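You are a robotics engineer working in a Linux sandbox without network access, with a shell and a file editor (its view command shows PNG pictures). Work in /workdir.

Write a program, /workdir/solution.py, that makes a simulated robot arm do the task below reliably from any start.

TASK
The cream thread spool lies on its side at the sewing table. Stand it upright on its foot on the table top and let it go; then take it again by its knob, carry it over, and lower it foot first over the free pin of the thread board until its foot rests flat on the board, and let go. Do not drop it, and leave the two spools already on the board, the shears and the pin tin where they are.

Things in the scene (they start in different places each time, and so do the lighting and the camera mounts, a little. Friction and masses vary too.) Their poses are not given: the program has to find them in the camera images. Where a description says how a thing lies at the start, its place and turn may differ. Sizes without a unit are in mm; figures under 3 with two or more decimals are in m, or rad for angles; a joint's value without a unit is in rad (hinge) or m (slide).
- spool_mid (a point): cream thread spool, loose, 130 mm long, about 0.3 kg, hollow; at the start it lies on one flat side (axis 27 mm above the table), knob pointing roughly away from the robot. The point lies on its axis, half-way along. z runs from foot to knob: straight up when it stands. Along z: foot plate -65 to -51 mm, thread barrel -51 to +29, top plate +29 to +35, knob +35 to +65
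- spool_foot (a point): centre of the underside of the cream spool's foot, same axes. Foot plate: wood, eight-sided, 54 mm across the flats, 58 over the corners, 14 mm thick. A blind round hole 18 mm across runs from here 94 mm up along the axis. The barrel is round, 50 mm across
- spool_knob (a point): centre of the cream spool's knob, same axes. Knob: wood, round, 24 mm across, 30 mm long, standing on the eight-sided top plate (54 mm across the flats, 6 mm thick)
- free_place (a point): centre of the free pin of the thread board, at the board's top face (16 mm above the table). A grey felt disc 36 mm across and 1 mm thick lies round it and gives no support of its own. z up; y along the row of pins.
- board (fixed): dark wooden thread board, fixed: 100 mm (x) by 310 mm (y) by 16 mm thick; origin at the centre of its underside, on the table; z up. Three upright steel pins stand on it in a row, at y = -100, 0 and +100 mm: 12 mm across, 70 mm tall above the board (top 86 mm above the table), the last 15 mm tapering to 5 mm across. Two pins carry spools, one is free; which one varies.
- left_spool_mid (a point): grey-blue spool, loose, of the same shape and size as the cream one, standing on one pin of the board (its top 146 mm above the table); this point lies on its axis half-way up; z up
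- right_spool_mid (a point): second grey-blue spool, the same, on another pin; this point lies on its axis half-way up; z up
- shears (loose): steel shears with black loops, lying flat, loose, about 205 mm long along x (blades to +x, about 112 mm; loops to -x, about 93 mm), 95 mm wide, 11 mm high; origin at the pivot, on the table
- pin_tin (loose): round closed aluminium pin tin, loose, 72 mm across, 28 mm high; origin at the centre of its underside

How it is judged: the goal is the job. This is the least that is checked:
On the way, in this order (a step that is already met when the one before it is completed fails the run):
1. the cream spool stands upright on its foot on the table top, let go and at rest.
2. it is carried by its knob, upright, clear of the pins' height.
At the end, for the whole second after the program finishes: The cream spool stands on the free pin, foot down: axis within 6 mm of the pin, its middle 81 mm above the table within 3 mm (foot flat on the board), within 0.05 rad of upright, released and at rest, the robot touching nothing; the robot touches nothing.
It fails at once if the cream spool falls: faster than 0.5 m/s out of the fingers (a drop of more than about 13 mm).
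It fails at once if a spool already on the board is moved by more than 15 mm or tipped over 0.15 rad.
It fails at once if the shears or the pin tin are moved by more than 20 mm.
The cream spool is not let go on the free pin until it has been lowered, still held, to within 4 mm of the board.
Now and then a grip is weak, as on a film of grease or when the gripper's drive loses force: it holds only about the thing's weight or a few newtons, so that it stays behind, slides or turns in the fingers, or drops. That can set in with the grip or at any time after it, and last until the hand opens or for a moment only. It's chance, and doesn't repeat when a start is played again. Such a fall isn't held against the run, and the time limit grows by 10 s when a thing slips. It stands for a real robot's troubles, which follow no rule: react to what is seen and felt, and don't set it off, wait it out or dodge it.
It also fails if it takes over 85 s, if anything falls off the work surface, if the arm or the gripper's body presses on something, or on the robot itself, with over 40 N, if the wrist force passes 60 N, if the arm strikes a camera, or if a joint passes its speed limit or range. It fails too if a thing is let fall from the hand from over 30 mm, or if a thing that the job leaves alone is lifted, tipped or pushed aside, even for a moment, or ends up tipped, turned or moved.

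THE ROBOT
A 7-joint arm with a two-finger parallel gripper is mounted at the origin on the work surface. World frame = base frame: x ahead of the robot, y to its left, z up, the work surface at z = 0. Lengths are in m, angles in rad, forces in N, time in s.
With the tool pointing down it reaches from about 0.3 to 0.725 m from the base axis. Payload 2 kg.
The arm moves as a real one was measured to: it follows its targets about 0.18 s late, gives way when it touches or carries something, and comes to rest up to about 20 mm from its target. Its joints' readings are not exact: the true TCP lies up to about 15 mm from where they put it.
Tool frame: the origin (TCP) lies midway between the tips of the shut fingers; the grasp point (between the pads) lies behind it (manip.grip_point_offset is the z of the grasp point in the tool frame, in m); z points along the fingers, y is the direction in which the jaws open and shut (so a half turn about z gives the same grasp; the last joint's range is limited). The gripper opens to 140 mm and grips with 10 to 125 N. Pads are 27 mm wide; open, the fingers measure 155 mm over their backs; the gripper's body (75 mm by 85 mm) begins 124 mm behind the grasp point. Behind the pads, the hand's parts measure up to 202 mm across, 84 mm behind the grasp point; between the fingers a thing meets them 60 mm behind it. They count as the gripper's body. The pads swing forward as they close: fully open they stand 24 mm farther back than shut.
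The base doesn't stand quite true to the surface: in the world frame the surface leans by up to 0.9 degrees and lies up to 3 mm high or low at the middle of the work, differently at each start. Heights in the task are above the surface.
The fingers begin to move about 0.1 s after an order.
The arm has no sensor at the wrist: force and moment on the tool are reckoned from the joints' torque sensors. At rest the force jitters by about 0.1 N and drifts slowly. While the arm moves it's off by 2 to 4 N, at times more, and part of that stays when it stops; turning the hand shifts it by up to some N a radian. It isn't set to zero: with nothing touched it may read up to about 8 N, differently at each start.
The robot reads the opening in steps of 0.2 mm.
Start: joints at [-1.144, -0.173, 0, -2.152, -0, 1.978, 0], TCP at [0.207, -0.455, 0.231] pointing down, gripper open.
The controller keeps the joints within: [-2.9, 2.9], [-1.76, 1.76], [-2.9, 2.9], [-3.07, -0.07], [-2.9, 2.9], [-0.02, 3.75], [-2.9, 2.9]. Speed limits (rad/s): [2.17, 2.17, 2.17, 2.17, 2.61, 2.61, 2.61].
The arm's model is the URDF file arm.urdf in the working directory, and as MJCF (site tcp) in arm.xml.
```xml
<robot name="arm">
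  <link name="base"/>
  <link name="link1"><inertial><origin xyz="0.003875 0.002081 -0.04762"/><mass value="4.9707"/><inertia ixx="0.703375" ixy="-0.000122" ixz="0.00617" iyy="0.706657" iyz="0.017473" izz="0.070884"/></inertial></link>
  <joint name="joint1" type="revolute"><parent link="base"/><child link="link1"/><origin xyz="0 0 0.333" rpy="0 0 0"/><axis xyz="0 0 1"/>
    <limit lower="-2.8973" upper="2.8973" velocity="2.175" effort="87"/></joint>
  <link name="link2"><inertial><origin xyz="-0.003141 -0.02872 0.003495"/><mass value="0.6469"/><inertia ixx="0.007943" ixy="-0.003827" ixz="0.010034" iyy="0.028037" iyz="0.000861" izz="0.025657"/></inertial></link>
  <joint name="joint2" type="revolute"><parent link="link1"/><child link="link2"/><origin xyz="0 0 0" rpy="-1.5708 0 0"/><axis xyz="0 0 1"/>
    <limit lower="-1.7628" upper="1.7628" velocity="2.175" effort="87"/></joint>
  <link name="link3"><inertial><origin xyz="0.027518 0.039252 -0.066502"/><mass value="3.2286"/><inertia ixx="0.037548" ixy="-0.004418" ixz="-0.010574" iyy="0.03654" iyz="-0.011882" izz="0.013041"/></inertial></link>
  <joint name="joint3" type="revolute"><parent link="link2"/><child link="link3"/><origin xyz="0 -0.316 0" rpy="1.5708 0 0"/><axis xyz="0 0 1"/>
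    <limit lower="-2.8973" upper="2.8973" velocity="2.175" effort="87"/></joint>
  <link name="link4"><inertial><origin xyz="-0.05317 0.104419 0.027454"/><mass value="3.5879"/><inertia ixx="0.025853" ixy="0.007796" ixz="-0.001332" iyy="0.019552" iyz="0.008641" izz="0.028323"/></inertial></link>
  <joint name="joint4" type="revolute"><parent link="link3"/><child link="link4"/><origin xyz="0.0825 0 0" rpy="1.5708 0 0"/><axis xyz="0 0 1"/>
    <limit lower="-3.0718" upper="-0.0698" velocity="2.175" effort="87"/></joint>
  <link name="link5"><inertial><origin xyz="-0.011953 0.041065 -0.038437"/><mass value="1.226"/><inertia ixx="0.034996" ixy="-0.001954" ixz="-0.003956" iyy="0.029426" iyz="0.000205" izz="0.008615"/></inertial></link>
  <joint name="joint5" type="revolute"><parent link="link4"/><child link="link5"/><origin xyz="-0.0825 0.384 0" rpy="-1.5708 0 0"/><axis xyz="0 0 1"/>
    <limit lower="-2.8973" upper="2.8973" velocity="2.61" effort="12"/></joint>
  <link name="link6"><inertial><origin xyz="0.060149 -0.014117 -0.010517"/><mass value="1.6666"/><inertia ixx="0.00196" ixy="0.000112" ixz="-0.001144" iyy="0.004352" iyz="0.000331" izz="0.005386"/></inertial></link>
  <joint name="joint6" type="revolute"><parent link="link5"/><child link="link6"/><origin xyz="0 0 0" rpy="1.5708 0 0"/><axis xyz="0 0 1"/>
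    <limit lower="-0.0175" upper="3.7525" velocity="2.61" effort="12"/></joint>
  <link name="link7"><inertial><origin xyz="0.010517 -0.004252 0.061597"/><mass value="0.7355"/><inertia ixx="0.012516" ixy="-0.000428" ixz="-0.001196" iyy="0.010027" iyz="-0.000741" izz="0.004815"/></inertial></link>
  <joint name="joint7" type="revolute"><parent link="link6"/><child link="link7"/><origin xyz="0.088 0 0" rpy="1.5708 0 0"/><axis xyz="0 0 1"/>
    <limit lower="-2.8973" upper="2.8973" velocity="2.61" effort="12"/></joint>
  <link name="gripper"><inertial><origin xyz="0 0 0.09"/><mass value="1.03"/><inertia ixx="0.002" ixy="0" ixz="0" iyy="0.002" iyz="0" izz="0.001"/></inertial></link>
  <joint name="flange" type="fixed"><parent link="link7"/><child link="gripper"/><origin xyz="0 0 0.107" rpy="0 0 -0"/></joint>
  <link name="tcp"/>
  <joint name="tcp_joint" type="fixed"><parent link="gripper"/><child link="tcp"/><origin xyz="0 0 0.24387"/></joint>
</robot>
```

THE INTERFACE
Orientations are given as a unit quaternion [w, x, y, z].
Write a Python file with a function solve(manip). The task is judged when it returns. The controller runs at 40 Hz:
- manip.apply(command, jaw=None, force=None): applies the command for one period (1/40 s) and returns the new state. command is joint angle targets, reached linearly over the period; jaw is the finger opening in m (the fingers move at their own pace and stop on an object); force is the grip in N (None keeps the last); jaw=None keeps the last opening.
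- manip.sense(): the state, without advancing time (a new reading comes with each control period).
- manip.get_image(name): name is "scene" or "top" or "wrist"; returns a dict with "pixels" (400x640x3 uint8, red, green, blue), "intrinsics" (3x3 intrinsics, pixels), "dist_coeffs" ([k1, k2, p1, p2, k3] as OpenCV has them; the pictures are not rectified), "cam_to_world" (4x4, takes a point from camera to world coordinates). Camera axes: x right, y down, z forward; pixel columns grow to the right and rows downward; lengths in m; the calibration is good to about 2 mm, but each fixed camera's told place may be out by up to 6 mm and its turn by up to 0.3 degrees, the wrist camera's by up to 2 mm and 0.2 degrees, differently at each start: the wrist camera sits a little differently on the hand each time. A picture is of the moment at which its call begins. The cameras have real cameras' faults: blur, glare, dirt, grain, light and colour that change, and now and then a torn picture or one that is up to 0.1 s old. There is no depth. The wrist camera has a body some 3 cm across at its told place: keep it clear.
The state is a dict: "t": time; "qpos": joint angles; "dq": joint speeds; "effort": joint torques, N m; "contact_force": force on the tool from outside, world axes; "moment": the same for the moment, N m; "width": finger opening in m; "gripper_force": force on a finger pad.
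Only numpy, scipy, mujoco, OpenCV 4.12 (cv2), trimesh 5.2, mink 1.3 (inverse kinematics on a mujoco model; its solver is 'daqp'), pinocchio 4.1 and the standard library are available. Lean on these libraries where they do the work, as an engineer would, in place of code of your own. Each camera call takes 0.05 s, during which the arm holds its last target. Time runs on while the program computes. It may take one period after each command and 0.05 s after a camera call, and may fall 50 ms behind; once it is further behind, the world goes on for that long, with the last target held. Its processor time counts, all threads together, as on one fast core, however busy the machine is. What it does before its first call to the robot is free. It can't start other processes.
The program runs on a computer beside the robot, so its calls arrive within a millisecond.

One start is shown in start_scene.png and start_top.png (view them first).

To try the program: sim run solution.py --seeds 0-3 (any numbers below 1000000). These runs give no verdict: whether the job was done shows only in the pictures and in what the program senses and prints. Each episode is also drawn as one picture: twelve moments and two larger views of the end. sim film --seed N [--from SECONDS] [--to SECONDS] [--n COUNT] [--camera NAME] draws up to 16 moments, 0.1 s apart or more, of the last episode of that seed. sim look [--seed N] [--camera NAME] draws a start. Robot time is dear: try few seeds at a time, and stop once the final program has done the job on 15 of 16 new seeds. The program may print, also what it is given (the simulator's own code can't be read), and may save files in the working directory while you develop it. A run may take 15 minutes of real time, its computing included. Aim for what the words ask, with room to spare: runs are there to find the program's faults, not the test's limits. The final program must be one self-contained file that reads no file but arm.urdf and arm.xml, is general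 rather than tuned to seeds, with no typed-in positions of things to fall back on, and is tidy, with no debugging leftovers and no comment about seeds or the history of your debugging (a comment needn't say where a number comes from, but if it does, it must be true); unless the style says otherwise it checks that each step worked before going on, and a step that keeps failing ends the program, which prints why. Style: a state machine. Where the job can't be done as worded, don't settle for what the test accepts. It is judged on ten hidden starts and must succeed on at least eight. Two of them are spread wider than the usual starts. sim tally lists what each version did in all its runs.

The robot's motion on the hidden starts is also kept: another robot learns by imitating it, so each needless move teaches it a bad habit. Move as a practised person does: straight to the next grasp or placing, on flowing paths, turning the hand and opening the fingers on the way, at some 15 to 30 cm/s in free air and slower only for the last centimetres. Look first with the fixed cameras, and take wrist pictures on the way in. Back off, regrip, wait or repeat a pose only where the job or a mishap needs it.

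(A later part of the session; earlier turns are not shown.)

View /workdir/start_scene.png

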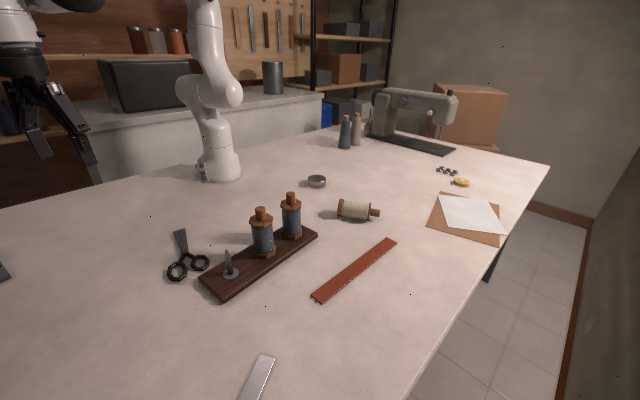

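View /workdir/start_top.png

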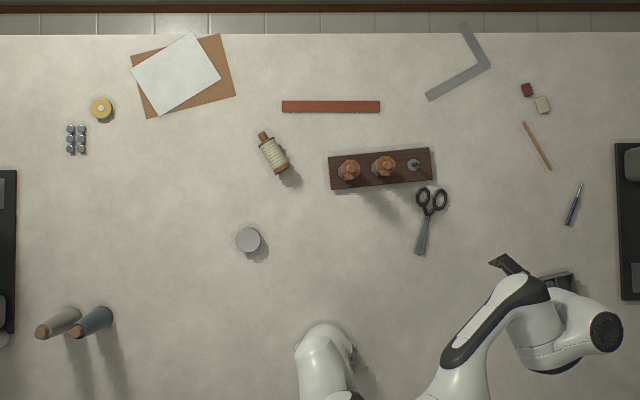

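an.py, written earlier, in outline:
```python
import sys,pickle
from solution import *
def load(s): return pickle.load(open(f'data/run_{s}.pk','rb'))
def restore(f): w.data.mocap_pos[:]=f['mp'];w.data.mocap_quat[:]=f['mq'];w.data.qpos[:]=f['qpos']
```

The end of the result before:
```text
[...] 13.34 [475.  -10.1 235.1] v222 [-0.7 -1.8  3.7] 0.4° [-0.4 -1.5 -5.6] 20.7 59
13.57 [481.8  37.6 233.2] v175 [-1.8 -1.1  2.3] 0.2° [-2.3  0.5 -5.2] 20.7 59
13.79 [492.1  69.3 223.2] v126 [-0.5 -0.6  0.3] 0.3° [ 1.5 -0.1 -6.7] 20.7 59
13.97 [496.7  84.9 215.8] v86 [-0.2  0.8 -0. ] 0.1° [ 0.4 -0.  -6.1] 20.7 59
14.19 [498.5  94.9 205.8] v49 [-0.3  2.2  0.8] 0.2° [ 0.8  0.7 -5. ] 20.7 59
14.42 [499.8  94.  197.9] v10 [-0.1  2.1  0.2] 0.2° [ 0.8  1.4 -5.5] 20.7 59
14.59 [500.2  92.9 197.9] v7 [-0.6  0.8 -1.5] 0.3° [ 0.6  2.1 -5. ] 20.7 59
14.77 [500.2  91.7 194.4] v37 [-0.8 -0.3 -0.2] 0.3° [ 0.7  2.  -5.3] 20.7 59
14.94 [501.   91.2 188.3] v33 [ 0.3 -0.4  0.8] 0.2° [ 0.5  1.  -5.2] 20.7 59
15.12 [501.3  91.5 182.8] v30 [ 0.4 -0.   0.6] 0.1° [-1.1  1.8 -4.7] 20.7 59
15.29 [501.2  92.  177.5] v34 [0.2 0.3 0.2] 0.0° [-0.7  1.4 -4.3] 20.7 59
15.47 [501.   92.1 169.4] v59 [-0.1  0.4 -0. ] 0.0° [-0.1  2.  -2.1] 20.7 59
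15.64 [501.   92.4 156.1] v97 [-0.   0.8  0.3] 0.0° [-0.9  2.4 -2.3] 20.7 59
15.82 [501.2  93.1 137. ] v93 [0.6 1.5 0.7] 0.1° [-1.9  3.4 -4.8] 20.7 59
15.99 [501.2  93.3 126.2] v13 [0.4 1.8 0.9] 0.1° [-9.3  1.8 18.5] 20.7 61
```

```bash
cd /workdir; python an.py 1 f 10 20; echo; python an.py 2 f 10.8 20; echo; python an.py 3 f 7.8 20; python an.py 1 i 14.5 18 2; mv m.png a.png; python an.py 2 i 12 15 2; mv m.png b.png;python an.py 3 i 10 13 2; python -c "
import cv2,numpy as np
cv2.imwrite('m.png',np.vstack([cv2.imread(f)[:400] for f in ('a.png','b.png','m.png')]))"
```

View /workdir/m.png

```text
10.03 wrist None q0.68 [571.3  84.6  66.8] [ 0.2 -0.4 57.3] | hand [-22.9   4.6  -2.9] [ 39.6   0.5 -41.4]
10.03 wrist None q0.70 [571.3  84.6  66.9] [ 0.2 -0.4 57.3] | hand [-22.9   4.6  -3. ] [ 39.6   0.5 -41.4]
10.36 wrist None q0.79 [573.8  84.9  67. ] [-0.5 -0.  57.3] | hand [-7.7  6.5 14.4] [ 23.4  -0.8 -52.3]
10.36 wrist None q0.78 [573.8  84.9  67. ] [-0.5 -0.  57.3] | hand [-7.7  6.5 14.5] [ 23.4  -0.8 -52.3]
10.66 wrist None q0.79 [574.8  83.3  67.3] [-1.  -0.2 57.3] | hand [-6.1  2.  34.5] [  9.2  -0.6 -56.6]
10.66 wrist None q0.78 [574.8  83.2  67.3] [-1.  -0.2 57.3] | hand [-6.1  2.  34.5] [  9.2  -0.6 -56.6]
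11.63 wrist None q0.67 [573.7  82.2  68.1] [-0.4  1.1 57.3] | hand [-1.9  1.4 41. ] [  0.5  -0.8 -57.3]
11.96 wrist None q0.67 [575.5  82.   80.8] [-0.6  1.3 57.3] | hand [-2.4  1.1 40.1] [  0.9  -0.8 -57.3]
12.26 wrist None q0.80 [566.5  60.2 150.4] [-1.4  0.6 57.3] | hand [-2.   1.7 39.2] [  0.1  -0.9 -57.3]
12.58 wrist None q0.80 [530.9  -2.2 192.8] [-0.8  0.5 57.3] | hand [-2.2  1.7 38.5] [  0.   -0.9 -57.3]
12.88 wrist None q0.79 [499.6 -60.9 213.9] [-0.7  0.4 57.3] | hand [-2.6  1.7 38.1] [  0.   -0.9 -57.3]
13.21 wrist None q0.68 [ 464.1 -129.1  227.3] [-0.5  0.3 57.3] | hand [-2.8  1.9 37.5] [  0.1  -0.9 -57.3]
13.21 wrist 0 q0.85 [ 375.2 -322.9    5.3] [ 0.2 -0.1 57.3]
13.51 wrist None q0.72 [ 432.5 -202.1  236.1] [-0.8  0.  57.3] | hand [-2.8  2.1 37.1] [ -0.1  -0.9 -57.3]
13.51 wrist 0 q0.82 [ 373.4 -323.     8.5] [ 0.   0.5 57.3]
13.83 wrist None q0.60 [ 396.  -277.7  232.2] [-3.4 -0.7 57.2] | hand [-1.4  1.9 36.6] [ -3.2  -0.9 -57.2]
13.83 wrist 0 q0.83 [ 371.4 -323.5   10. ] [-0.1  0.6 57.3]
14.13 wrist None q0.59 [ 375.1 -319.2  200.8] [-2.1 -0.3 57.3] | hand [-2.3  2.1 35.6] [ -2.2  -0.9 -57.2]
14.13 wrist 0 q0.79 [ 369.7 -325.1    6.1] [-0.2  0.5 57.3]
14.13 wrist 0 q0.79 [ 369.7 -325.1    6. ] [-0.2  0.5 57.3]
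16.63 wrist None q0.79 [ 375.6 -318.3   87.2] [-1.  -0.2 57.3] | hand [ 0.9 -0.9 39.5] [ -0.9  -0.8 -57.3]
16.63 wrist None q0.77 [ 375.6 -318.3   87.3] [-1.  -0.2 57.3] | hand [ 0.9 -0.9 39.4] [ -0.9  -0.8 -57.3]
16.93 wrist None q0.51 [ 375.3 -318.1   86.9] [-0.9 -0.2 57.3] | hand [-1.7 -3.4 50.7] [ -0.6  -0.5 -57.3]
16.93 wrist None q0.53 [ 375.3 -318.1   86.9] [-0.9 -0.2 57.3] | hand [-1.7 -3.5 50.7] [ -0.6  -0.5 -57.3]
17.23 wrist None q0.41 [ 374.8 -318.7   85.3] [-0.5 -0.2 57.3] | hand [-2.1 -0.6 97.6] [ -0.2  -0.6 -57.3]
17.23 wrist None q0.39 [ 374.7 -318.7   85.6] [-0.5 -0.2 57.3] | hand [-2.2 -0.6 97.3] [ -0.2  -0.6 -57.3]
17.53 wrist None q0.38 [ 374.5 -319.6   86.3] [-0.5  0.  57.3] | hand [ -1.3   2.  102.2] [ -0.4  -1.  -57.3]
17.53 wrist None q0.43 [ 374.5 -319.6   86.2] [-0.6  0.  57.3] | hand [ -1.4   2.1 102.2] [ -0.4  -1.  -57.3]
17.83 wrist None q0.39 [ 374.7 -319.3   86. ] [-0.5  0.  57.3] | hand [ -1.1   1.8 102.4] [ -0.4  -1.  -57.3]
17.83 wrist None q0.38 [ 374.7 -319.3   86.2] [-0.4  0.1 57.3] | hand [ -1.1   1.8 102.2] [ -0.3  -1.  -57.3]
18.16 wrist None q0.48 [ 374.3 -319.5   86.4] [-0.6  0.  57.3] | hand [ -1.4   2.1 101.5] [ -0.5  -1.1 -57.3]
18.16 wrist None q0.48 [ 374.3 -319.4   86.3] [-0.6 -0.  57.3] | hand [ -1.4   2.  101.6] [ -0.5  -1.  -57.3]

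10.89 wrist None q0.89 [ 456.1 -139.    65. ] [ 0.  -0.  57.3] | hand [-17.3   7.   15.4] [ 22.5  -0.1 -52.7]
11.19 wrist None q0.81 [ 457.2 -139.9   65.5] [-0.4  0.1 57.3] | hand [-2.   4.2 29.6] [  7.9  -0.5 -56.8]
12.14 wrist None q0.82 [ 455.7 -139.2   64.3] [-0.2  0.9 57.3] | hand [-0.1  0.5 43.1] [  0.5  -0.6 -57.3]
12.44 wrist None q0.88 [ 458.3 -141.3   74.1] [-0.6  1.2 57.3] | hand [-0.   0.5 43.3] [  0.7  -0.9 -57.3]
12.77 wrist None q0.84 [ 459.6 -126.4  150.4] [-1.1  0.  57.3] | hand [ 0.2  0.4 42.8] [ -0.3  -0.9 -57.3]
13.07 wrist None q0.84 [465.8 -67.  185.7] [-0.8  0.1 57.3] | hand [ 0.2  0.3 42.1] [ -0.3  -1.  -57.3]
13.07 wrist 0 q0.00 [492.6 102.8  -0. ] [-0.  -0.  57.3]
13.07 wrist 0 q0.00 [492.6 102.8  -0. ] [-0.  -0.  57.3]
13.39 wrist None q0.70 [476.1   1.4 194.6] [-0.6  0.2 57.3] | hand [-0.5 -0.2 40.6] [ -0.1  -1.  -57.3]
13.39 wrist 0 q0.86 [496.8  91.4  -2.9] [-0.4  0.  57.3]
13.69 wrist None q0.72 [484.7  51.3 189.2] [ 0.5  0.2 57.3] | hand [-4.8  4.4 38.7] [  0.7  -0.9 -57.3]
13.69 wrist 0 q0.95 [498.   91.   -0.9] [-0.3 -0.1 57.3]
14.02 wrist None q0.87 [495.5  89.  177.8] [-0.3 -0.1 57.3] | hand [-1.9 -0.3 36. ] [ -0.2  -0.9 -57.3]
14.02 wrist 0 q0.96 [498.8  91.6  -0. ] [-0.3 -0.3 57.3]
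14.32 wrist None q0.92 [497.2  95.2 165.3] [-0.4 -0.1 57.3] | hand [-2.  -0.3 35.3] [ -0.5  -1.  -57.3]
14.32 wrist 0 q0.95 [498.8  92.2   0.3] [-0.3 -0.3 57.3]

7.97 wrist None q0.77 [596.9 -52.   65.2] [-1.1 -0.2 57.3] | hand [-6.8  1.7 21.5] [ 15.3  -0.4 -55.2]
7.97 wrist None q0.78 [597.  -52.   65.2] [-1.1 -0.2 57.3] | hand [-6.7  1.8 21.6] [ 15.3  -0.4 -55.2]
8.29 wrist None q0.80 [596.9 -55.2  66.6] [-0.9  1.  57.3] | hand [-4.6  3.2 38.1] [  4.8  -1.1 -57.1]
8.29 wrist None q0.81 [596.9 -55.2  66.7] [-0.9  1.  57.3] | hand [-4.7  3.2 38.1] [  4.8  -1.1 -57.1]
9.12 wrist None q0.64 [595.5 -55.4  67.2] [-0.8  1.1 57.3] | hand [-3.4  1.8 40.9] [  0.3  -1.4 -57.3]
9.42 wrist None q0.81 [598.5 -56.5  76.7] [-1.5  1.2 57.3] | hand [-3.   1.5 41.9] [  0.2  -1.5 -57.3]
9.74 wrist None q0.84 [595.8 -48.9 156.4] [-2.   0.1 57.3] | hand [-2.7  1.1 41.3] [ -0.7  -1.4 -57.3]
10.04 wrist None q0.82 [581.4  -3.7 218.8] [-1.5 -0.  57.3] | hand [-2.8  1.1 40.7] [ -0.7  -1.4 -57.3]
10.37 wrist None q0.21 [562.4  65.6 248.3] [-4.4 -2.6 57.1] | hand [-3.4  4.5 43.8] [ -4.9  -1.7 -57.1]
10.67 wrist None q0.69 [538.9 139.7 259. ] [ 0.1  0.5 57.3] | hand [-3.5  1.1 39.2] [  0.2  -1.3 -57.3]
10.67 wrist 1 q0.86 [501.5 297.2   0.9] [-0.2  0.3 57.3]
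10.99 wrist None q0.78 [521.1 213.4 253. ] [-0.6 -0.3 57.3] | hand [-3.9  0.1 36.6] [ -0.6  -1.  -57.3]
10.99 wrist 1 q0.85 [501.6 297.6   4.8] [-0.2  0.2 57.3]
11.29 wrist None q0.75 [506.3 276.8 224.8] [-0.1 -0.4 57.3] | hand [-4.  -0.6 36.7] [ -0.4  -0.8 -57.3]
11.29 wrist 1 q0.93 [500.9 301.5   3.7] [-0.2  0.3 57.3]
11.62 wrist None q0.75 [501.7 297.5 183. ] [-0.7 -0.4 57.3] | hand [-3.8 -0.6 36.6] [ -1.1  -0.9 -57.3]
11.62 wrist 1 q0.98 [500.2 303.4   3.9] [-0.2  0.3 57.3]
```

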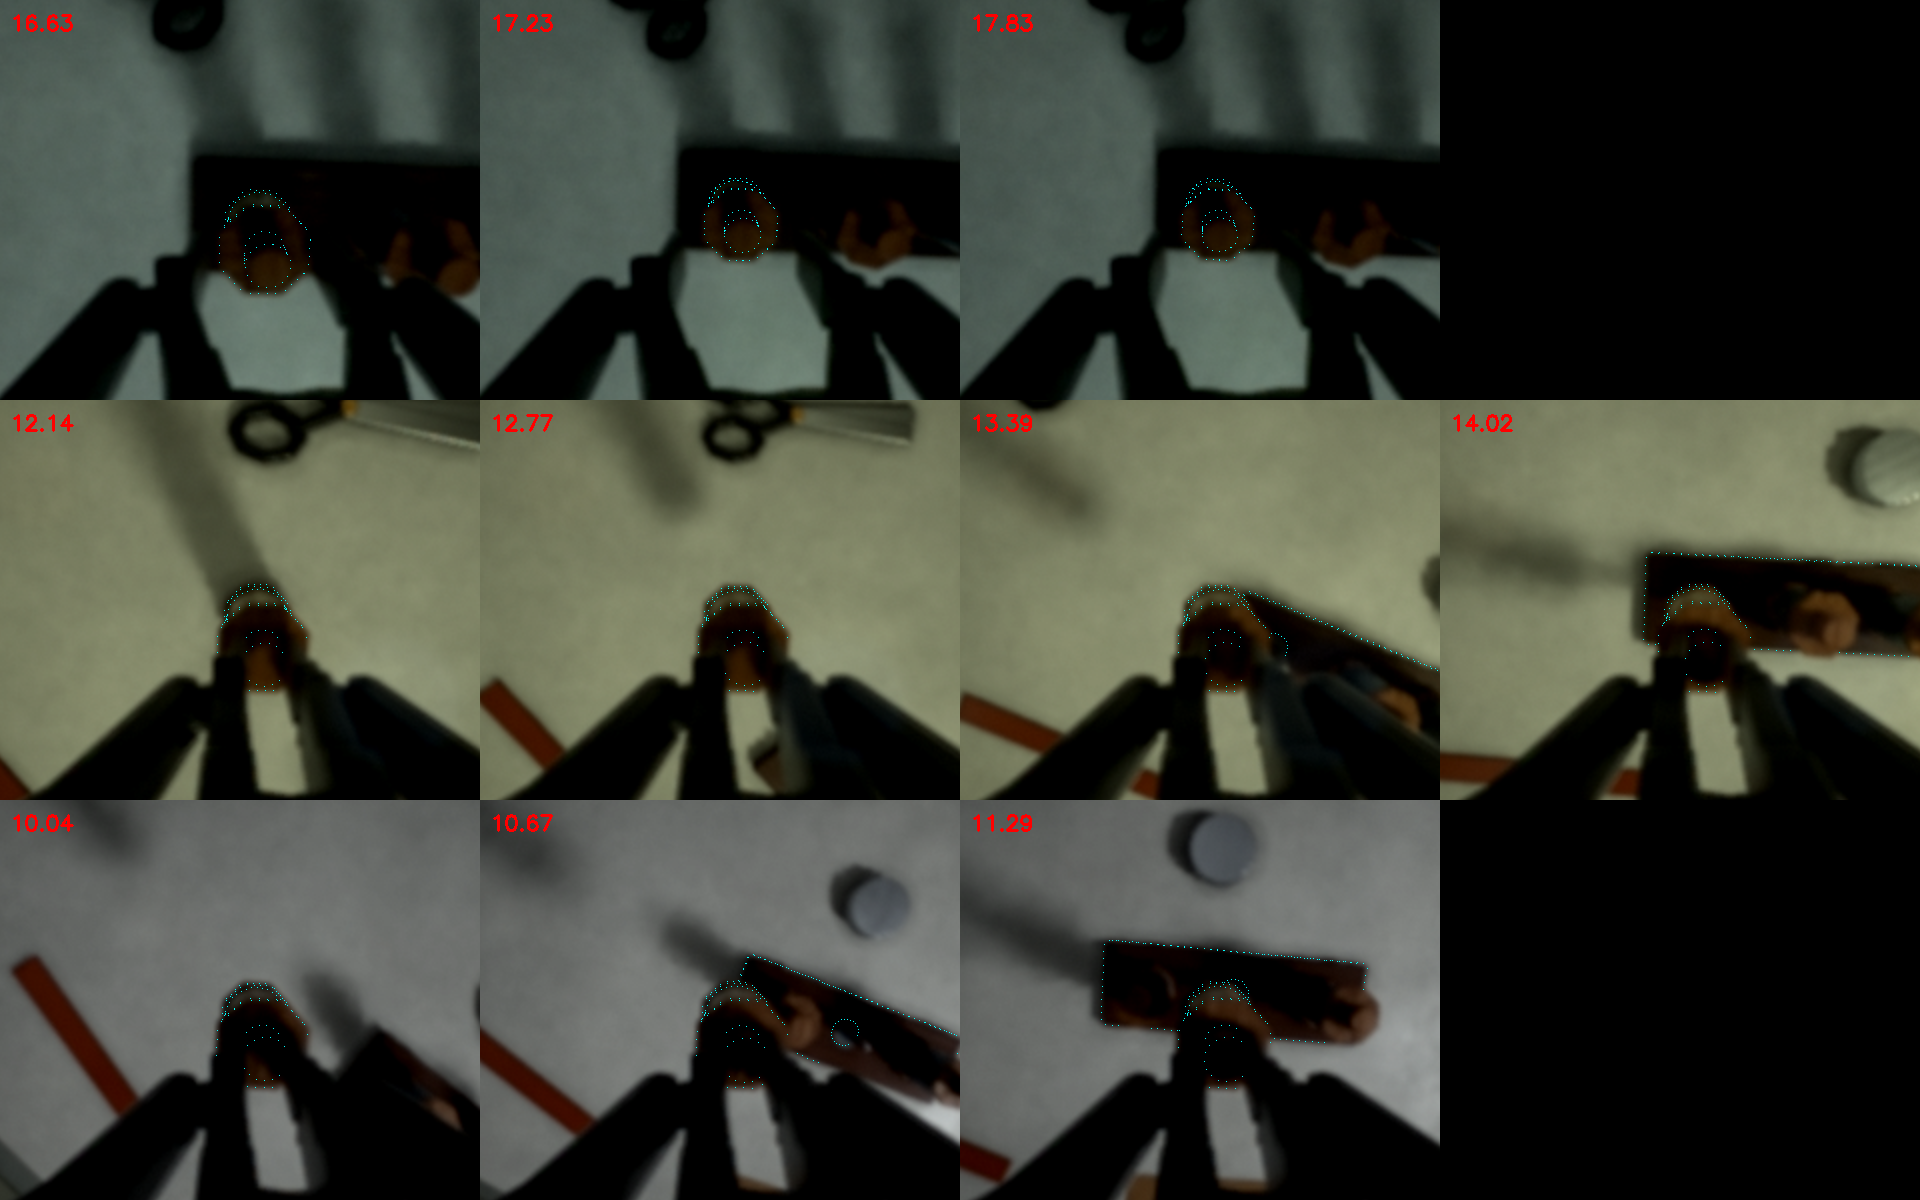

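```bash
cd /workdir; cat > t6.py <<'E'
from an import *
import glob
class Other(SpoolShape):
    def __init__(s,i): s.i=i
    def put(s,w,T): w.put(f'other{s.i}',T)
def others(p,B,free,sig):
    o=[]
    for i,y in enumerate(np.delete(PIN_Y,free)):
        w.put_board(B,free)
        r=better(*[fit(w,p,Other(i),B@pose((0,y,.081),a*Z),sig,(5,3,2,2)) for a in (0,.2,.4,.6)])
        L=inv(B)@r.pose; o+=[(L[:3,3]-(0,y,.081))[:2]*1e3,'yaw%.0f q%.2f'%(np.degrees(heading(L[:3,0]))%45,r.quality)]
    return o
for s in (0,1,2,3,7,9,12):
    st,ims=pickle.load(open(f'data/st_{s}.pk','rb')); w.put_robot(st['qpos'],.14); w.put('spool',pose(-9*Z)); top,sc=Picture(ims['top']),Picture(ims['scene']); b,free=find_board(w,top,sc)
    for p in (top,sc):
        B=fit(w,p,BoardShape(free),b.pose,BOARD_SIGMA*ON_TABLE,(5,3,2,2)).pose; print(s,*others(p,B,free,(.005,.005,.0005,.001,.001,.3)))
for s in (0,1,2,3):
    L=load(s); fb=[f for f in L['fits'] if f['free'] is not None][-1]; seen=set()
    for f in L['fits']:
        nm,st,im=L['ims'][f['im']]
        if f['im']<fb['im']-4 or f['im'] in seen or len(seen)>6: continue
        seen.add(f['im']); restore(f); p=Picture(im)
        r=fit(w,p,shape(fb),righted(fb['pose']),(.02,.02,.02,.1,.1,.1),(6,3,2,2)); r0=fit(w,p,shape(fb),righted(fb['pose']),(.02,.02,.02,1e-4,1e-4,.1),(6,3,2,2))
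        print(s,'%.1f'%st['t'],p.origin*1e3,transform(r.pose,PIN_Y[fb['free']]*Y)*1e3,r.pose[:2,2]@r0.pose[:2,:2]*57.3,*others(p,r0.pose,fb['free'],(.008,.008,.001,.001,.001,.3)))
E
python t6.py
```

```text
0 [0.3 0.1] yaw10 q0.61 [0.1 0.7] yaw14 q0.86
0 [-2.1 -2. ] yaw10 q0.96 [-2.7  2.4] yaw6 q0.89
1 [ 1.4 -1.4] yaw24 q0.90 [ 1.7 -1.8] yaw41 q0.94
1 [ 0.1 -0.4] yaw28 q0.93 [-0.1 -0.2] yaw44 q0.94
2 [0.1 0.1] yaw2 q0.78 [0.2 0.8] yaw17 q0.76
2 [-1.2  1.4] yaw40 q0.92 [-1.   3.6] yaw33 q0.89
3 [0.1 1.5] yaw11 q0.86 [0.2 1.1] yaw5 q0.84
3 [-1.  -0.2] yaw19 q0.89 [-0.7 -3.4] yaw21 q0.82
7 [ 0.3 -0.7] yaw5 q0.96 [ 0.5 -1.3] yaw44 q0.92
7 [-0.2 -1.7] yaw15 q0.78 [-1.1 -1.6] yaw34 q0.92
9 [ 1.1 -0.2] yaw11 q0.94 [0.7 0. ] yaw27 q0.91
9 [-1.1  1.2] yaw14 q0.95 [-1.3  1.7] yaw12 q0.96
12 [0.5 0. ] yaw34 q0.94 [0.4 0.1] yaw14 q0.89
12 [-1.   0.5] yaw44 q0.95 [-1.   0.1] yaw22 q0.97
0 11.7 [521.9 244.2 515.1] [624.  365.8  10.3] [-1.   1.9] [-2.3  1.3] yaw17 q0.71 [-0.6  5.6] yaw27 q0.50
0 12.0 [545.1 316.  497.3] [623.3 366.3  12.7] [-0.8  1.8] [-2.2  3.4] yaw18 q0.80 [-1.7  1.6] yaw40 q0.72
0 12.3 [554.3 362.1 462. ] [622.7 367.1  17. ] [-1.9 -0. ] [-2.7  4.3] yaw11 q0.80 [-2.8  2.9] yaw12 q0.91
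0 12.6 [555.1 370.7 441. ] [622.7 368.6  12. ] [-1.7  1.2] [-2.4  2.2] yaw12 q0.82 [-2.4  1.9] yaw8 q0.74
0 12.9 [559.2 363.8 436.3] [622.5 369.   10.7] [-1.1  0.9] [-2.3  1.3] yaw11 q0.85 [-2.2  1.3] yaw13 q0.85
0 15.3 [551.  376.7 357.1] [622.  371.6   8. ] [-2.6  1.1] [-2.  -1.2] yaw12 q0.83 [-1.9  0.4] yaw11 q0.71
0 15.6 [552.2 378.  374.6] [621.9 370.7  11.7] [-2.4  0. ] [-2.  -1.3] yaw13 q0.79 [-1.3 -0.1] yaw13 q0.73
1 12.9 [ 460.3 -112.7  475.1] [ 376.6 -321.    10.8] [ 4.4 -2.5] [-0.8  3.2] yaw40 q0.45 [0.5 3.5] yaw37 q0.43
1 13.2 [ 416.1 -173.5  487.8] [ 374.1 -322.8    6.5] [3.9 0. ] [2.4 2.9] yaw36 q0.54 [3.8 5.9] yaw35 q0.57
1 13.5 [ 376.3 -238.   495.9] [ 373.  -321.1   17.1] [-2.   4.4] [4.1 4. ] yaw30 q0.56 [3.7 3.5] yaw40 q0.67
1 13.8 [ 334.5 -303.9  491.8] [ 371.  -323.1   18.1] [-1.7  4. ] [5.1 3.1] yaw34 q0.45 [ 4.  -0.6] yaw43 q0.53
1 14.1 [ 314.2 -338.8  459.9] [ 369.3 -324.6   18.7] [-2.2  3.5] [5.1 7.2] yaw29 q0.45 [3.5 4.3] yaw38 q0.52
1 16.6 [ 310.6 -340.8  349.9] [ 374.1 -321.5   11.1] [-1.8  1.7] [5.6 8.2] yaw27 q0.28 [2.5 4.4] yaw40 q0.69
1 16.9 [ 311.9 -341.7  360.5] [ 373.2 -322.5   11.6] [-1.1  1.7] [6.  7.8] yaw29 q0.36 [2.2 4.3] yaw41 q0.67
2 13.1 [ 425.  -121.3  450.9] [498.8  92.2   0.7] [0. 0.] [-0.  0.] yaw0 q0.00 [0. 0.] yaw0 q0.00
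2 13.4 [423.2 -41.4 458.2] [497.5  91.1  -2.1] [-3.9 -0.3] [ 0. -0.] yaw45 q0.00 [0.7 2.8] yaw7 q0.64
2 13.7 [426.5  18.5 453.2] [498.   90.8   5.7] [-3.1  1.1] [-0.9  4.2] yaw44 q0.45 [-0.6  3.1] yaw19 q0.64
2 14.0 [433.9  65.  436.9] [499.5  91.5  -2.7] [-3.6 -1.6] [-0.8  3.4] yaw41 q0.56 [-0.4  2.6] yaw19 q0.59
2 14.3 [436.   72.  423.9] [499.3  92.1  -1.7] [-3.  -1.3] [-1.   2.8] yaw43 q0.44 [-0.6  2.9] yaw17 q0.61
3 10.4 [527.   -0.  511.3] [501.8 293.5  -0.2] [-0.8  0.8] [0.1 8.2] yaw21 q0.28 [-1.6  5.6] yaw2 q0.70
3 10.7 [494.7  94.8 521.7] [501.9 294.8  12.2] [-0.9  3.8] [-2.7  5.7] yaw8 q0.42 [-2.4 -0.5] yaw8 q0.52
3 11.0 [470.6 174.4 512.9] [501.3 297.4  11. ] [-1.4  2.4] [-4.   5.5] yaw13 q0.38 [-2.4  3.3] yaw36 q0.51
3 11.3 [452.9 243.7 485. ] [500.8 302.3   5. ] [-1.2  2.1] [ 1.3 -4.1] yaw26 q0.32 [-1.5  4. ] yaw6 q0.58
3 11.6 [447.3 266.9 443.2] [500.4 304.2   6.8] [-3.7  2.1] [-0.5  2. ] yaw8 q0.37 [-1.8  4.1] yaw14 q0.54
```

```bash
cd /workdir; cat > t7.py <<'E'
from an import *
def info(p,sh,T):
    sh.put(w,T);w.update();o,J,te,cl=match_edges(w,p,sh,T,2);W=te*cl/(1+(o/.7)**2);H=(J.T*W)@J;H[6,6]+=10
    return H[:6,:6]-np.outer(H[:6,6],H[6,:6])/H[6,6],len(o)
for s in map(int,sys.argv[1:]):
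    L=load(s); fb=[f for f in L['fits'] if f['free'] is not None][-1]; obs=[]; seen=set()
    for f in L['fits']:
        nm,st,im=L['ims'][f['im']]
        if nm!='wrist' or f['im'] in seen: continue
        seen.add(f['im']); restore(f); p=Picture(im); sh=shape(fb)
        r=fit(w,p,sh,righted(fb['pose']),(.02,.02,.02,.1,.1,.1),(8,4,3,2,2))
        if r.quality>.75:
            H,n=info(p,sh,r.pose)
            if n>45: obs.append((0,st,p,r.pose,H))
        restore(f)
        if st['width']>.1 and f['q']>.65:
            r=fit(w,p,SPOOL,f['pose'],(.02,.02,.02,.1,.1,.1),(3,2,2)); obs.append((1,st,p,r.pose,info(p,SPOOL,r.pose)[0]))
    base={o[0]:righted(o[3]) for o in obs}
    for name,sj,sc,sl in (('none',1e-6,1e-6,1e-6),('joint',.01,1e-6,1e-6),('cam',1e-6,1,1e-6),('both',.01,1,.05)):
        # x: 7 joints, 6 cam, latency, 2x6 objects
        P=np.diag(np.r_[[sj]*7,[.005*sc]*3,[.02*sc]*3,sl,[.1,.1,.1,.008,.008,.3]*2]**-2.); rows=[]
        for o,st,p,T,H in obs:
            Tt=k.tool(st['qpos']);J=k.dynamics(st['qpos'],transform(inv(Tt),T[:3,3]))[0];R=Tt[:3,:3]
            C=np.block([[R,np.cross(R.T,T[:3,3]-p.origin).T],[0*R,R]]); A=np.c_[-J,-C,J@st['dq'],np.kron(np.eye(2)[o],np.eye(6))]
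            Rw=np.kron(np.eye(2),T[:3,:3]); W=Rw@inv(inv(H+np.eye(6))+np.diag([.0005]*3+[.003]*3)**2)@Rw.T; rows.append((A,W,minus(T,base[o])))
        wt=np.ones(len(rows))
        for it in range(6):
            x=np.linalg.solve(P+sum(u*A.T@W@A for u,(A,W,y) in zip(wt,rows)),sum(u*A.T@W@y for u,(A,W,y) in zip(wt,rows))); c=np.array([(y-A@x)@W@(y-A@x) for A,W,y in rows]); wt=1/(1+c/15)
        print(s,name,len(rows),'chi %.1f'%np.median(c),x[:7]*1e3,x[7:10]*1e3,x[10:13]*57.3,'lat %.3f'%x[13],'seen tilt',(rows[-1][0]@x)[3:5]*57.3,'board',(base[0][:3,3]+x[14:17])*1e3)
    print('   fixed cams',[f['pose'][:2,3]*1e3 for f in L['fits'][:2]])
E
python t7.py 0 1 2 3
python - <<'E'
from an import *
o=[]
for s,t in ((0,3.05),(2,3.7),(3,3.3),(1,4.4)):
    L=load(s); n,st,im=min(L['ims'],key=lambda x:abs(x[1]['t']-t)); p=Picture(im); c=p.rgb[170:300,285:385]
    o.append(np.vstack([c[...,::-1]*200,np.dstack([128+400*(c[...,0]-c[...,1])]*3)]))
cv2.imwrite('m.png',cv2.resize(np.clip(np.hstack(o),0,255).astype(np.uint8),None,fx=4,fy=4,interpolation=0))
E
```

View /workdir/m.png

```text
0 none 12 chi 11.5 [-0.  0. -0. -0.  0. -0. -0.] [ 0. -0. -0.] [ 0.  0. -0.] lat -0.000 seen tilt [-0.4 -0.3] board [596.7 271.1  11.2]
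0 joint 12 chi 2.1 [ -0.4   4.8  -7.1  -5.5  22.2   2.2 -15. ] [-0. -0. -0.] [ 0. -0. -0.] lat -0.000 seen tilt [-0.7 -1.1] board [591.2 275.3   6.1]
0 cam 12 chi 3.1 [-0.  0. -0.  0.  0. -0. -0.] [ 5.5  8.8 -2. ] [ 1.3 -0.4 -0.3] lat -0.000 seen tilt [-1.1 -0.7] board [599.1 272.6  11.4]
0 both 12 chi 1.4 [ 0.1  2.5  1.7 -2.7 18.5 -3.5 -2.2] [-0.8  0.6 -4.5] [ 0.3 -0.1 -0.5] lat -0.005 seen tilt [-0.9 -1.3] board [586.7 282.1  12.5]
   fixed cams [array([591.5, 282.4]), array([575.3, 297. ])]
1 none 16 chi 10.9 [ 0.  0. -0. -0.  0. -0. -0.] [-0. -0.  0.] [ 0. -0. -0.] lat -0.000 seen tilt [-1.  -0.4] board [ 364.4 -222.9    4.9]
1 joint 16 chi 6.0 [-0.5 16.1  1.9 -6.1 13.5  1.9 -9.1] [-0. -0. -0.] [ 0. -0. -0.] lat -0.000 seen tilt [-1.3 -0.4] board [ 361.1 -213.6   -1.7]
1 cam 16 chi 11.0 [ 0.  0. -0. -0.  0. -0.  0.] [-1.8 -0.7  1.8] [ 0.4 -0.  -0. ] lat 0.000 seen tilt [-1.1 -0.3] board [ 361.7 -220.1    3.8]
1 both 16 chi 5.3 [-0.3 13.6 -1.7 -4.3 14.4 -1.5 -1.7] [-3.7  1.1 -1.9] [ 0.   0.2 -0.4] lat -0.004 seen tilt [-1.3 -0.2] board [ 358.9 -215.6    2.1]
   fixed cams [array([ 360.8, -196.4]), array([ 368.5, -208.5])]
2 none 17 chi 33.5 [-0.  0.  0. -0.  0. -0.  0.] [-0. -0.  0.] [ 0. -0.  0.] lat 0.000 seen tilt [-0.6  0.5] board [484.6 191.2  -5.7]
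2 joint 17 chi 3.2 [  0.4   5.7   1.1  -4.5  19.7   1.1 -19.1] [-0.  0. -0.] [-0. -0. -0.] lat -0.000 seen tilt [-0.6 -0.8] board [479.8 200.2  -1.5]
2 cam 17 chi 19.7 [ 0.  0.  0. -0.  0. -0.  0.] [-2.3  5.3  4.4] [ 0.4 -0.3  0.9] lat 0.000 seen tilt [-0.8 -0. ] board [484.3 187.7  -6.2]
2 both 17 chi 3.7 [ 0.7  5.7 -0.4 -1.3 19.6 -1.2 -2.7] [-0.3  2.6 -0.7] [-0.2 -0.2 -0.5] lat -0.000 seen tilt [-0.7 -0.9] board [480.4 196.5   0. ]
   fixed cams [array([484.5, 201.4]), array([474.7, 202.6])]
3 none 12 chi 15.7 [ 0.  0.  0. -0.  0. -0.  0.] [-0.  0. -0.] [-0.  0.  0.] lat -0.000 seen tilt [-0.8 -0.4] board [501.2 299.5  -2.9]
3 joint 12 chi 3.8 [ -1.1   6.5 -14.7 -15.3  22.5   4.2 -17. ] [ 0. -0. -0.] [ 0.  0. -0.] lat -0.000 seen tilt [-0.7 -1.7] board [492.1 299.7  -4.8]
3 cam 12 chi 17.8 [-0.  0.  0. -0.  0. -0.  0.] [-4.7 13.6  1.1] [ 1.  -0.4  0.5] lat -0.000 seen tilt [-1.6 -1. ] board [496.1 292.5  -2.2]
3 both 12 chi 3.2 [ -0.2   1.1   0.3 -10.7  21.4  -2.2  -3.6] [ 3.1  1.9 -4.5] [ 0.5 -0.5 -0.7] lat -0.009 seen tilt [-0.9 -2. ] board [486.3 311.4   4.6]
   fixed cams [array([490.2, 307.2]), array([493. , 305.9])]
```

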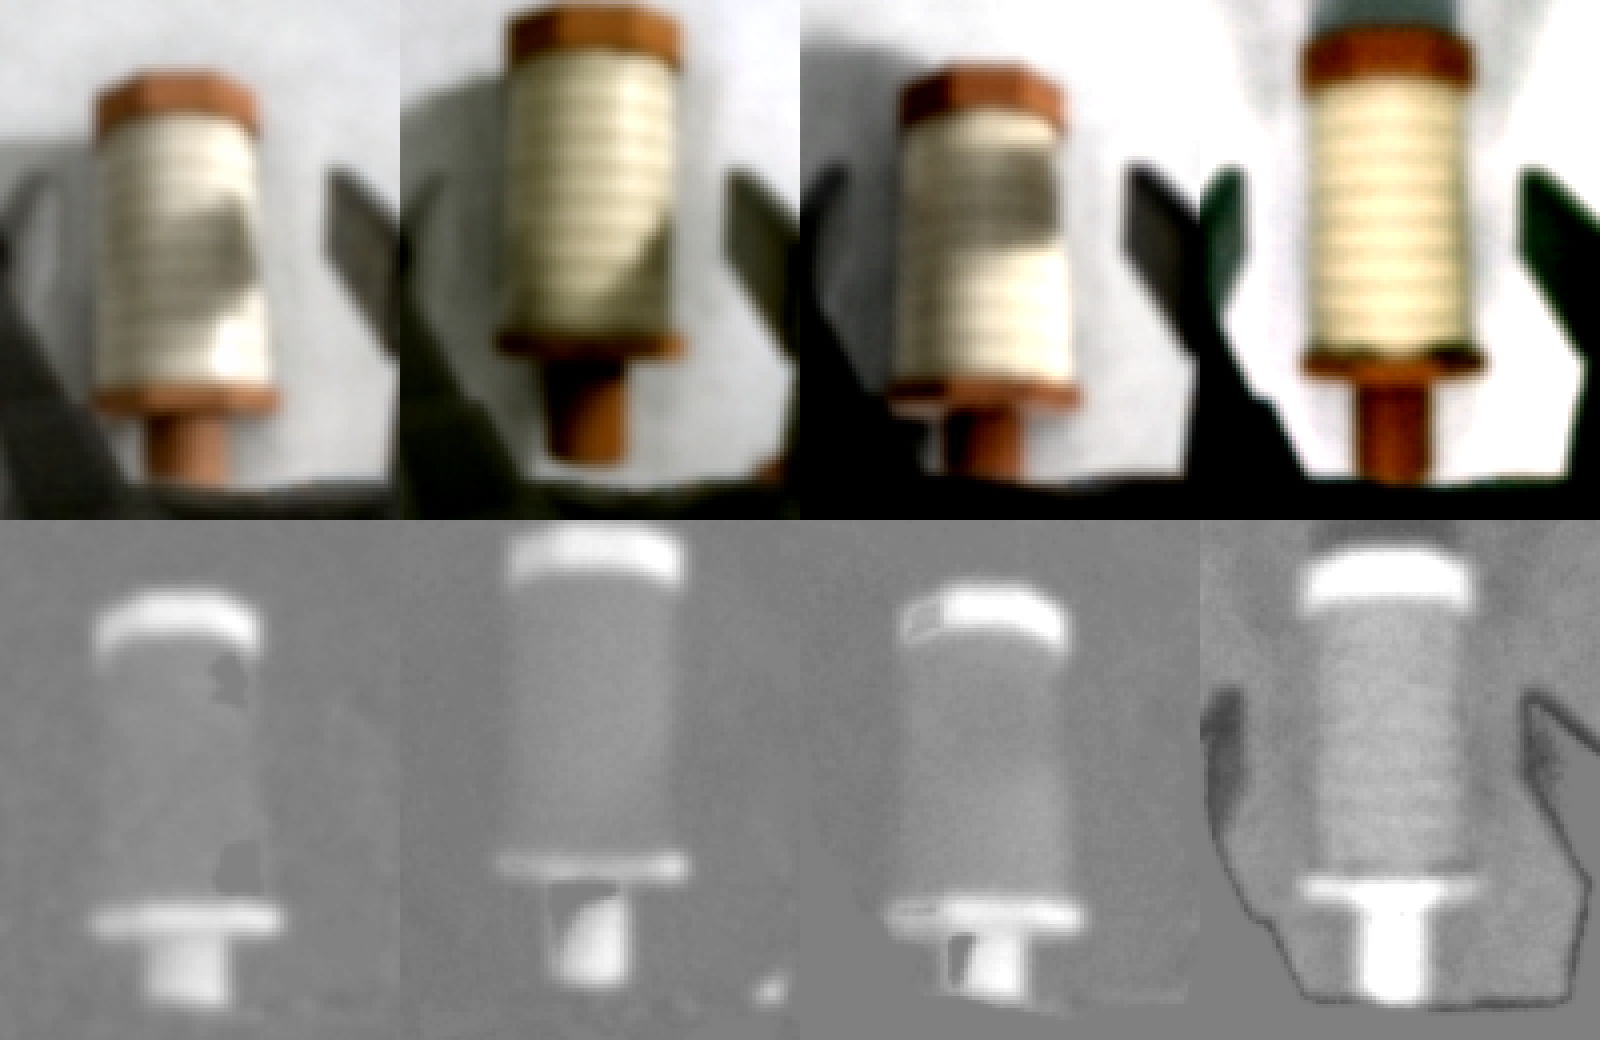

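```bash
cd /workdir; cat > cal.py <<'E'
from an import *
def info(p,sh,T):
    sh.put(w,T);w.update();o,J,te,cl=match_edges(w,p,sh,T,2);W=te*cl/(1+(o/.7)**2);H=(J.T*W)@J;H[6,6]+=10
    return H[:6,:6]-np.outer(H[:6,6],H[6,:6])/H[6,6],len(o)
runs=[]; WIDE=(.02,.02,.02,.1,.1,.1)
for s in map(int,sys.argv[1:]):
    L=load(s); fb=[f for f in L['fits'] if f['free'] is not None][-1]; obs=[]; seen=set(); gripped=0; prev=0
    if L['ims'][fb['im']][0]!='wrist': continue
    for f in L['fits']:
        nm,st,im=L['ims'][f['im']]
        if nm!='wrist' or f['im'] in seen: continue
        seen.add(f['im']); restore(f); g=st['gripper_force']>5; gripped+=g and not prev; prev=g
        if gripped>2: break
        Cr=k.tool(f['qpos'])@inv(k.tool(st['qpos'])); p=Picture(dict(im,cam_to_world=Cr@im['cam_to_world'])); sh=shape(fb)
        r=fit(w,p,sh,righted(fb['pose']),WIDE,(8,4,3,2,2))
        if r.quality>.75:
            H,n=info(p,sh,r.pose)
            if n>45: obs.append((0,st,p,inv(Cr)@r.pose,H))
        restore(f)
        if (st['width']>.1 or not gripped) and f['q']>.7:
            r=fit(w,p,SPOOL,f['pose'],WIDE,(3,2,2))
            if r.quality>.7: obs.append((1 if gripped else 2,st,p,inv(Cr)@r.pose,info(p,SPOOL,r.pose)[0]))
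    base={o[0]:righted(o[3]) for o in obs}; a,b=[f['pose'] for f in L['fits'] if f['free'] is not None and f['im']<2][-2:]; base[0]=righted(plus(a,.5*minus(b,a))); base[1][2,3]=.065
    T=max([f for f in L['fits'] if f['free'] is None and f['im']==0],key=lambda f:f['q'])['pose']; base[2]=lying(*T[:2,3],heading(T[:3,2])); rows=[]
    for o,st,p,T,H in obs:
        Tt=k.tool(st['qpos']);J=k.dynamics(st['qpos'],transform(inv(Tt),T[:3,3]))[0];R=Tt[:3,:3]
        C=np.block([[R,np.cross(R.T,T[:3,3]-p.origin).T],[0*R,R]]); x,y=T[:2,3]-(.5,0)
        tab=np.array([[0,0,1,0,0,0],[0,0,y,1,0,0],[0,0,-x,0,1,0]]).T
        A=np.c_[-J,-J,-C,tab,np.kron(np.eye(3)[o],np.eye(6)[:,[0,1,5]])]
        Rw=np.kron(np.eye(2),T[:3,:3]); W=Rw@inv(2*inv(H+np.eye(6))+np.diag([.0007]*3+[.004]*3)**2)@Rw.T; rows.append((A,W,minus(T,base[o])))
    runs.append((s,rows,np.ones(len(rows))))
P=np.diag(np.r_[[1e3]*7,[.004]*7,[.0012]*3,[.002]*3,.002,.007,.007,[.005,.005,.01,.1,.1,.3,.007,.007,.03]]**-2.)
for it in range(8):
    Hs=np.eye(7)/.015**2;gs=np.zeros(7);keep=[]
    for s,rows,wt in runs:
        H=P+sum(u*A.T@W@A for u,(A,W,y) in zip(wt,rows));g=sum(u*A.T@W@y for u,(A,W,y) in zip(wt,rows));Hi=inv(H[7:,7:]);Hs+=H[:7,:7]-H[:7,7:]@Hi@H[7:,:7];gs+=g[:7]-H[:7,7:]@Hi@g[7:];keep.append((H,g,Hi))
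    d=inv(Hs)@gs
    for (s,rows,wt),(H,g,Hi) in zip(runs,keep):
        x=np.r_[d,Hi@(g[7:]-H[7:,:7]@d)];c=np.array([(y-A@x)@W@(y-A@x) for A,W,y in rows]);wt[:]=1/(1+c/8)
        if it==7: print(s,len(c),'chi %.1f'%np.median(c),x[7:14]*1e3,x[14:17]*1e3,'table',x[20:23]*[1e3,57,57])
print(d*1e3,np.sqrt(np.diag(inv(Hs)))*1e3)
E
python cal.py 0 1 2 3
cat > t8.py <<'E'
from an import *
import time
st,ims=pickle.load(open(f'data/st_2.pk','rb')); w.put_robot(st['qpos'],.14); top,sc=Picture(ims['top']),Picture(ims['scene']); b,free=find_board(w,top,sc); sp=find_spool(w,top,False).pose
P=Planner(w,k,free_room(top,sp),b.pose,free); r=k.reach; c=P.clear; ev=[]
def reach(T,q,**kw):
    o=r(T,q,**kw)
    if o is None: ev.append('P' if kw else 'e'); kw and len(ev)%15==0 and print(k.configuration.q*10,k.tool_task.compute_error(k.configuration)*1e3)
    return o
def clear(*a):
    o=c(*a)
    if not o: ev.append('c' if a[2] is None else 'C')
    return o
k.reach=reach;P.clear=clear;t=time.time();g,_=P.pick(st['qpos'],levelled(sp));print(''.join(ev),np.degrees(np.arcsin(g[2,2])),time.time()-t)
E
python t8.py
```

```text
0 14 chi 1.0 [ 0.3  2.5  1.  -0.8  3.3  0.8  1. ] [-0.3 -0.1  0.5] table [ 1.4  0.5 -0.1]
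1 19 chi 3.5 [ 2.2 -0.4  3.5 -0.8 -4.2  0.5  1.6] [-0.8 -0.7 -0. ] table [-0.3 -0.3  0.3]
2 21 chi 1.9 [ 0.  -1.6 -0.8  1.4  0.3 -0.2 -2.3] [-0.4  1.  -0.3] table [-0.6  0.2 -0.3]
3 16 chi 2.5 [-1.8 -0.8 -3.8 -0.8  2.1 -0.9 -1.3] [-0.3  0.2 -1.2] table [-1.2  0.3 -0.4]
[  9.   -3.5  -1.  -13.5  20.1   3.  -14. ] [4.8 3.8 3.9 4.1 2.5 2.8 3.1]
[  6.9   2.6  -2.7 -25.2 -12.7  19.5  27.2] [-2.5  1.6  0.9  4.9  5.6  5.8]
[  6.4   3.3  -3.6 -24.7 -12.7  20.   27.2] [-3.2  2.2  1.1  4.5  4.7  4.1]
[-12.7   4.    4.6 -24.3  12.5  20.5 -27.2] [-4.5 -3.2  1.4 -4.   3.6 -2.1]
[-10.3   2.5   1.7 -25.2  12.9  19.3 -27.2] [-1.8 -1.1  0.6 -3.9  4.7 -4.9]
eePPPPPPccccPPPccccccccPPPccPPPccccPPPcccPPPPPPcccPPPcccPPPccccccccPPPPPPPPPcPPPcPPPcccc -22.000000000000004 1.77744460105896
```

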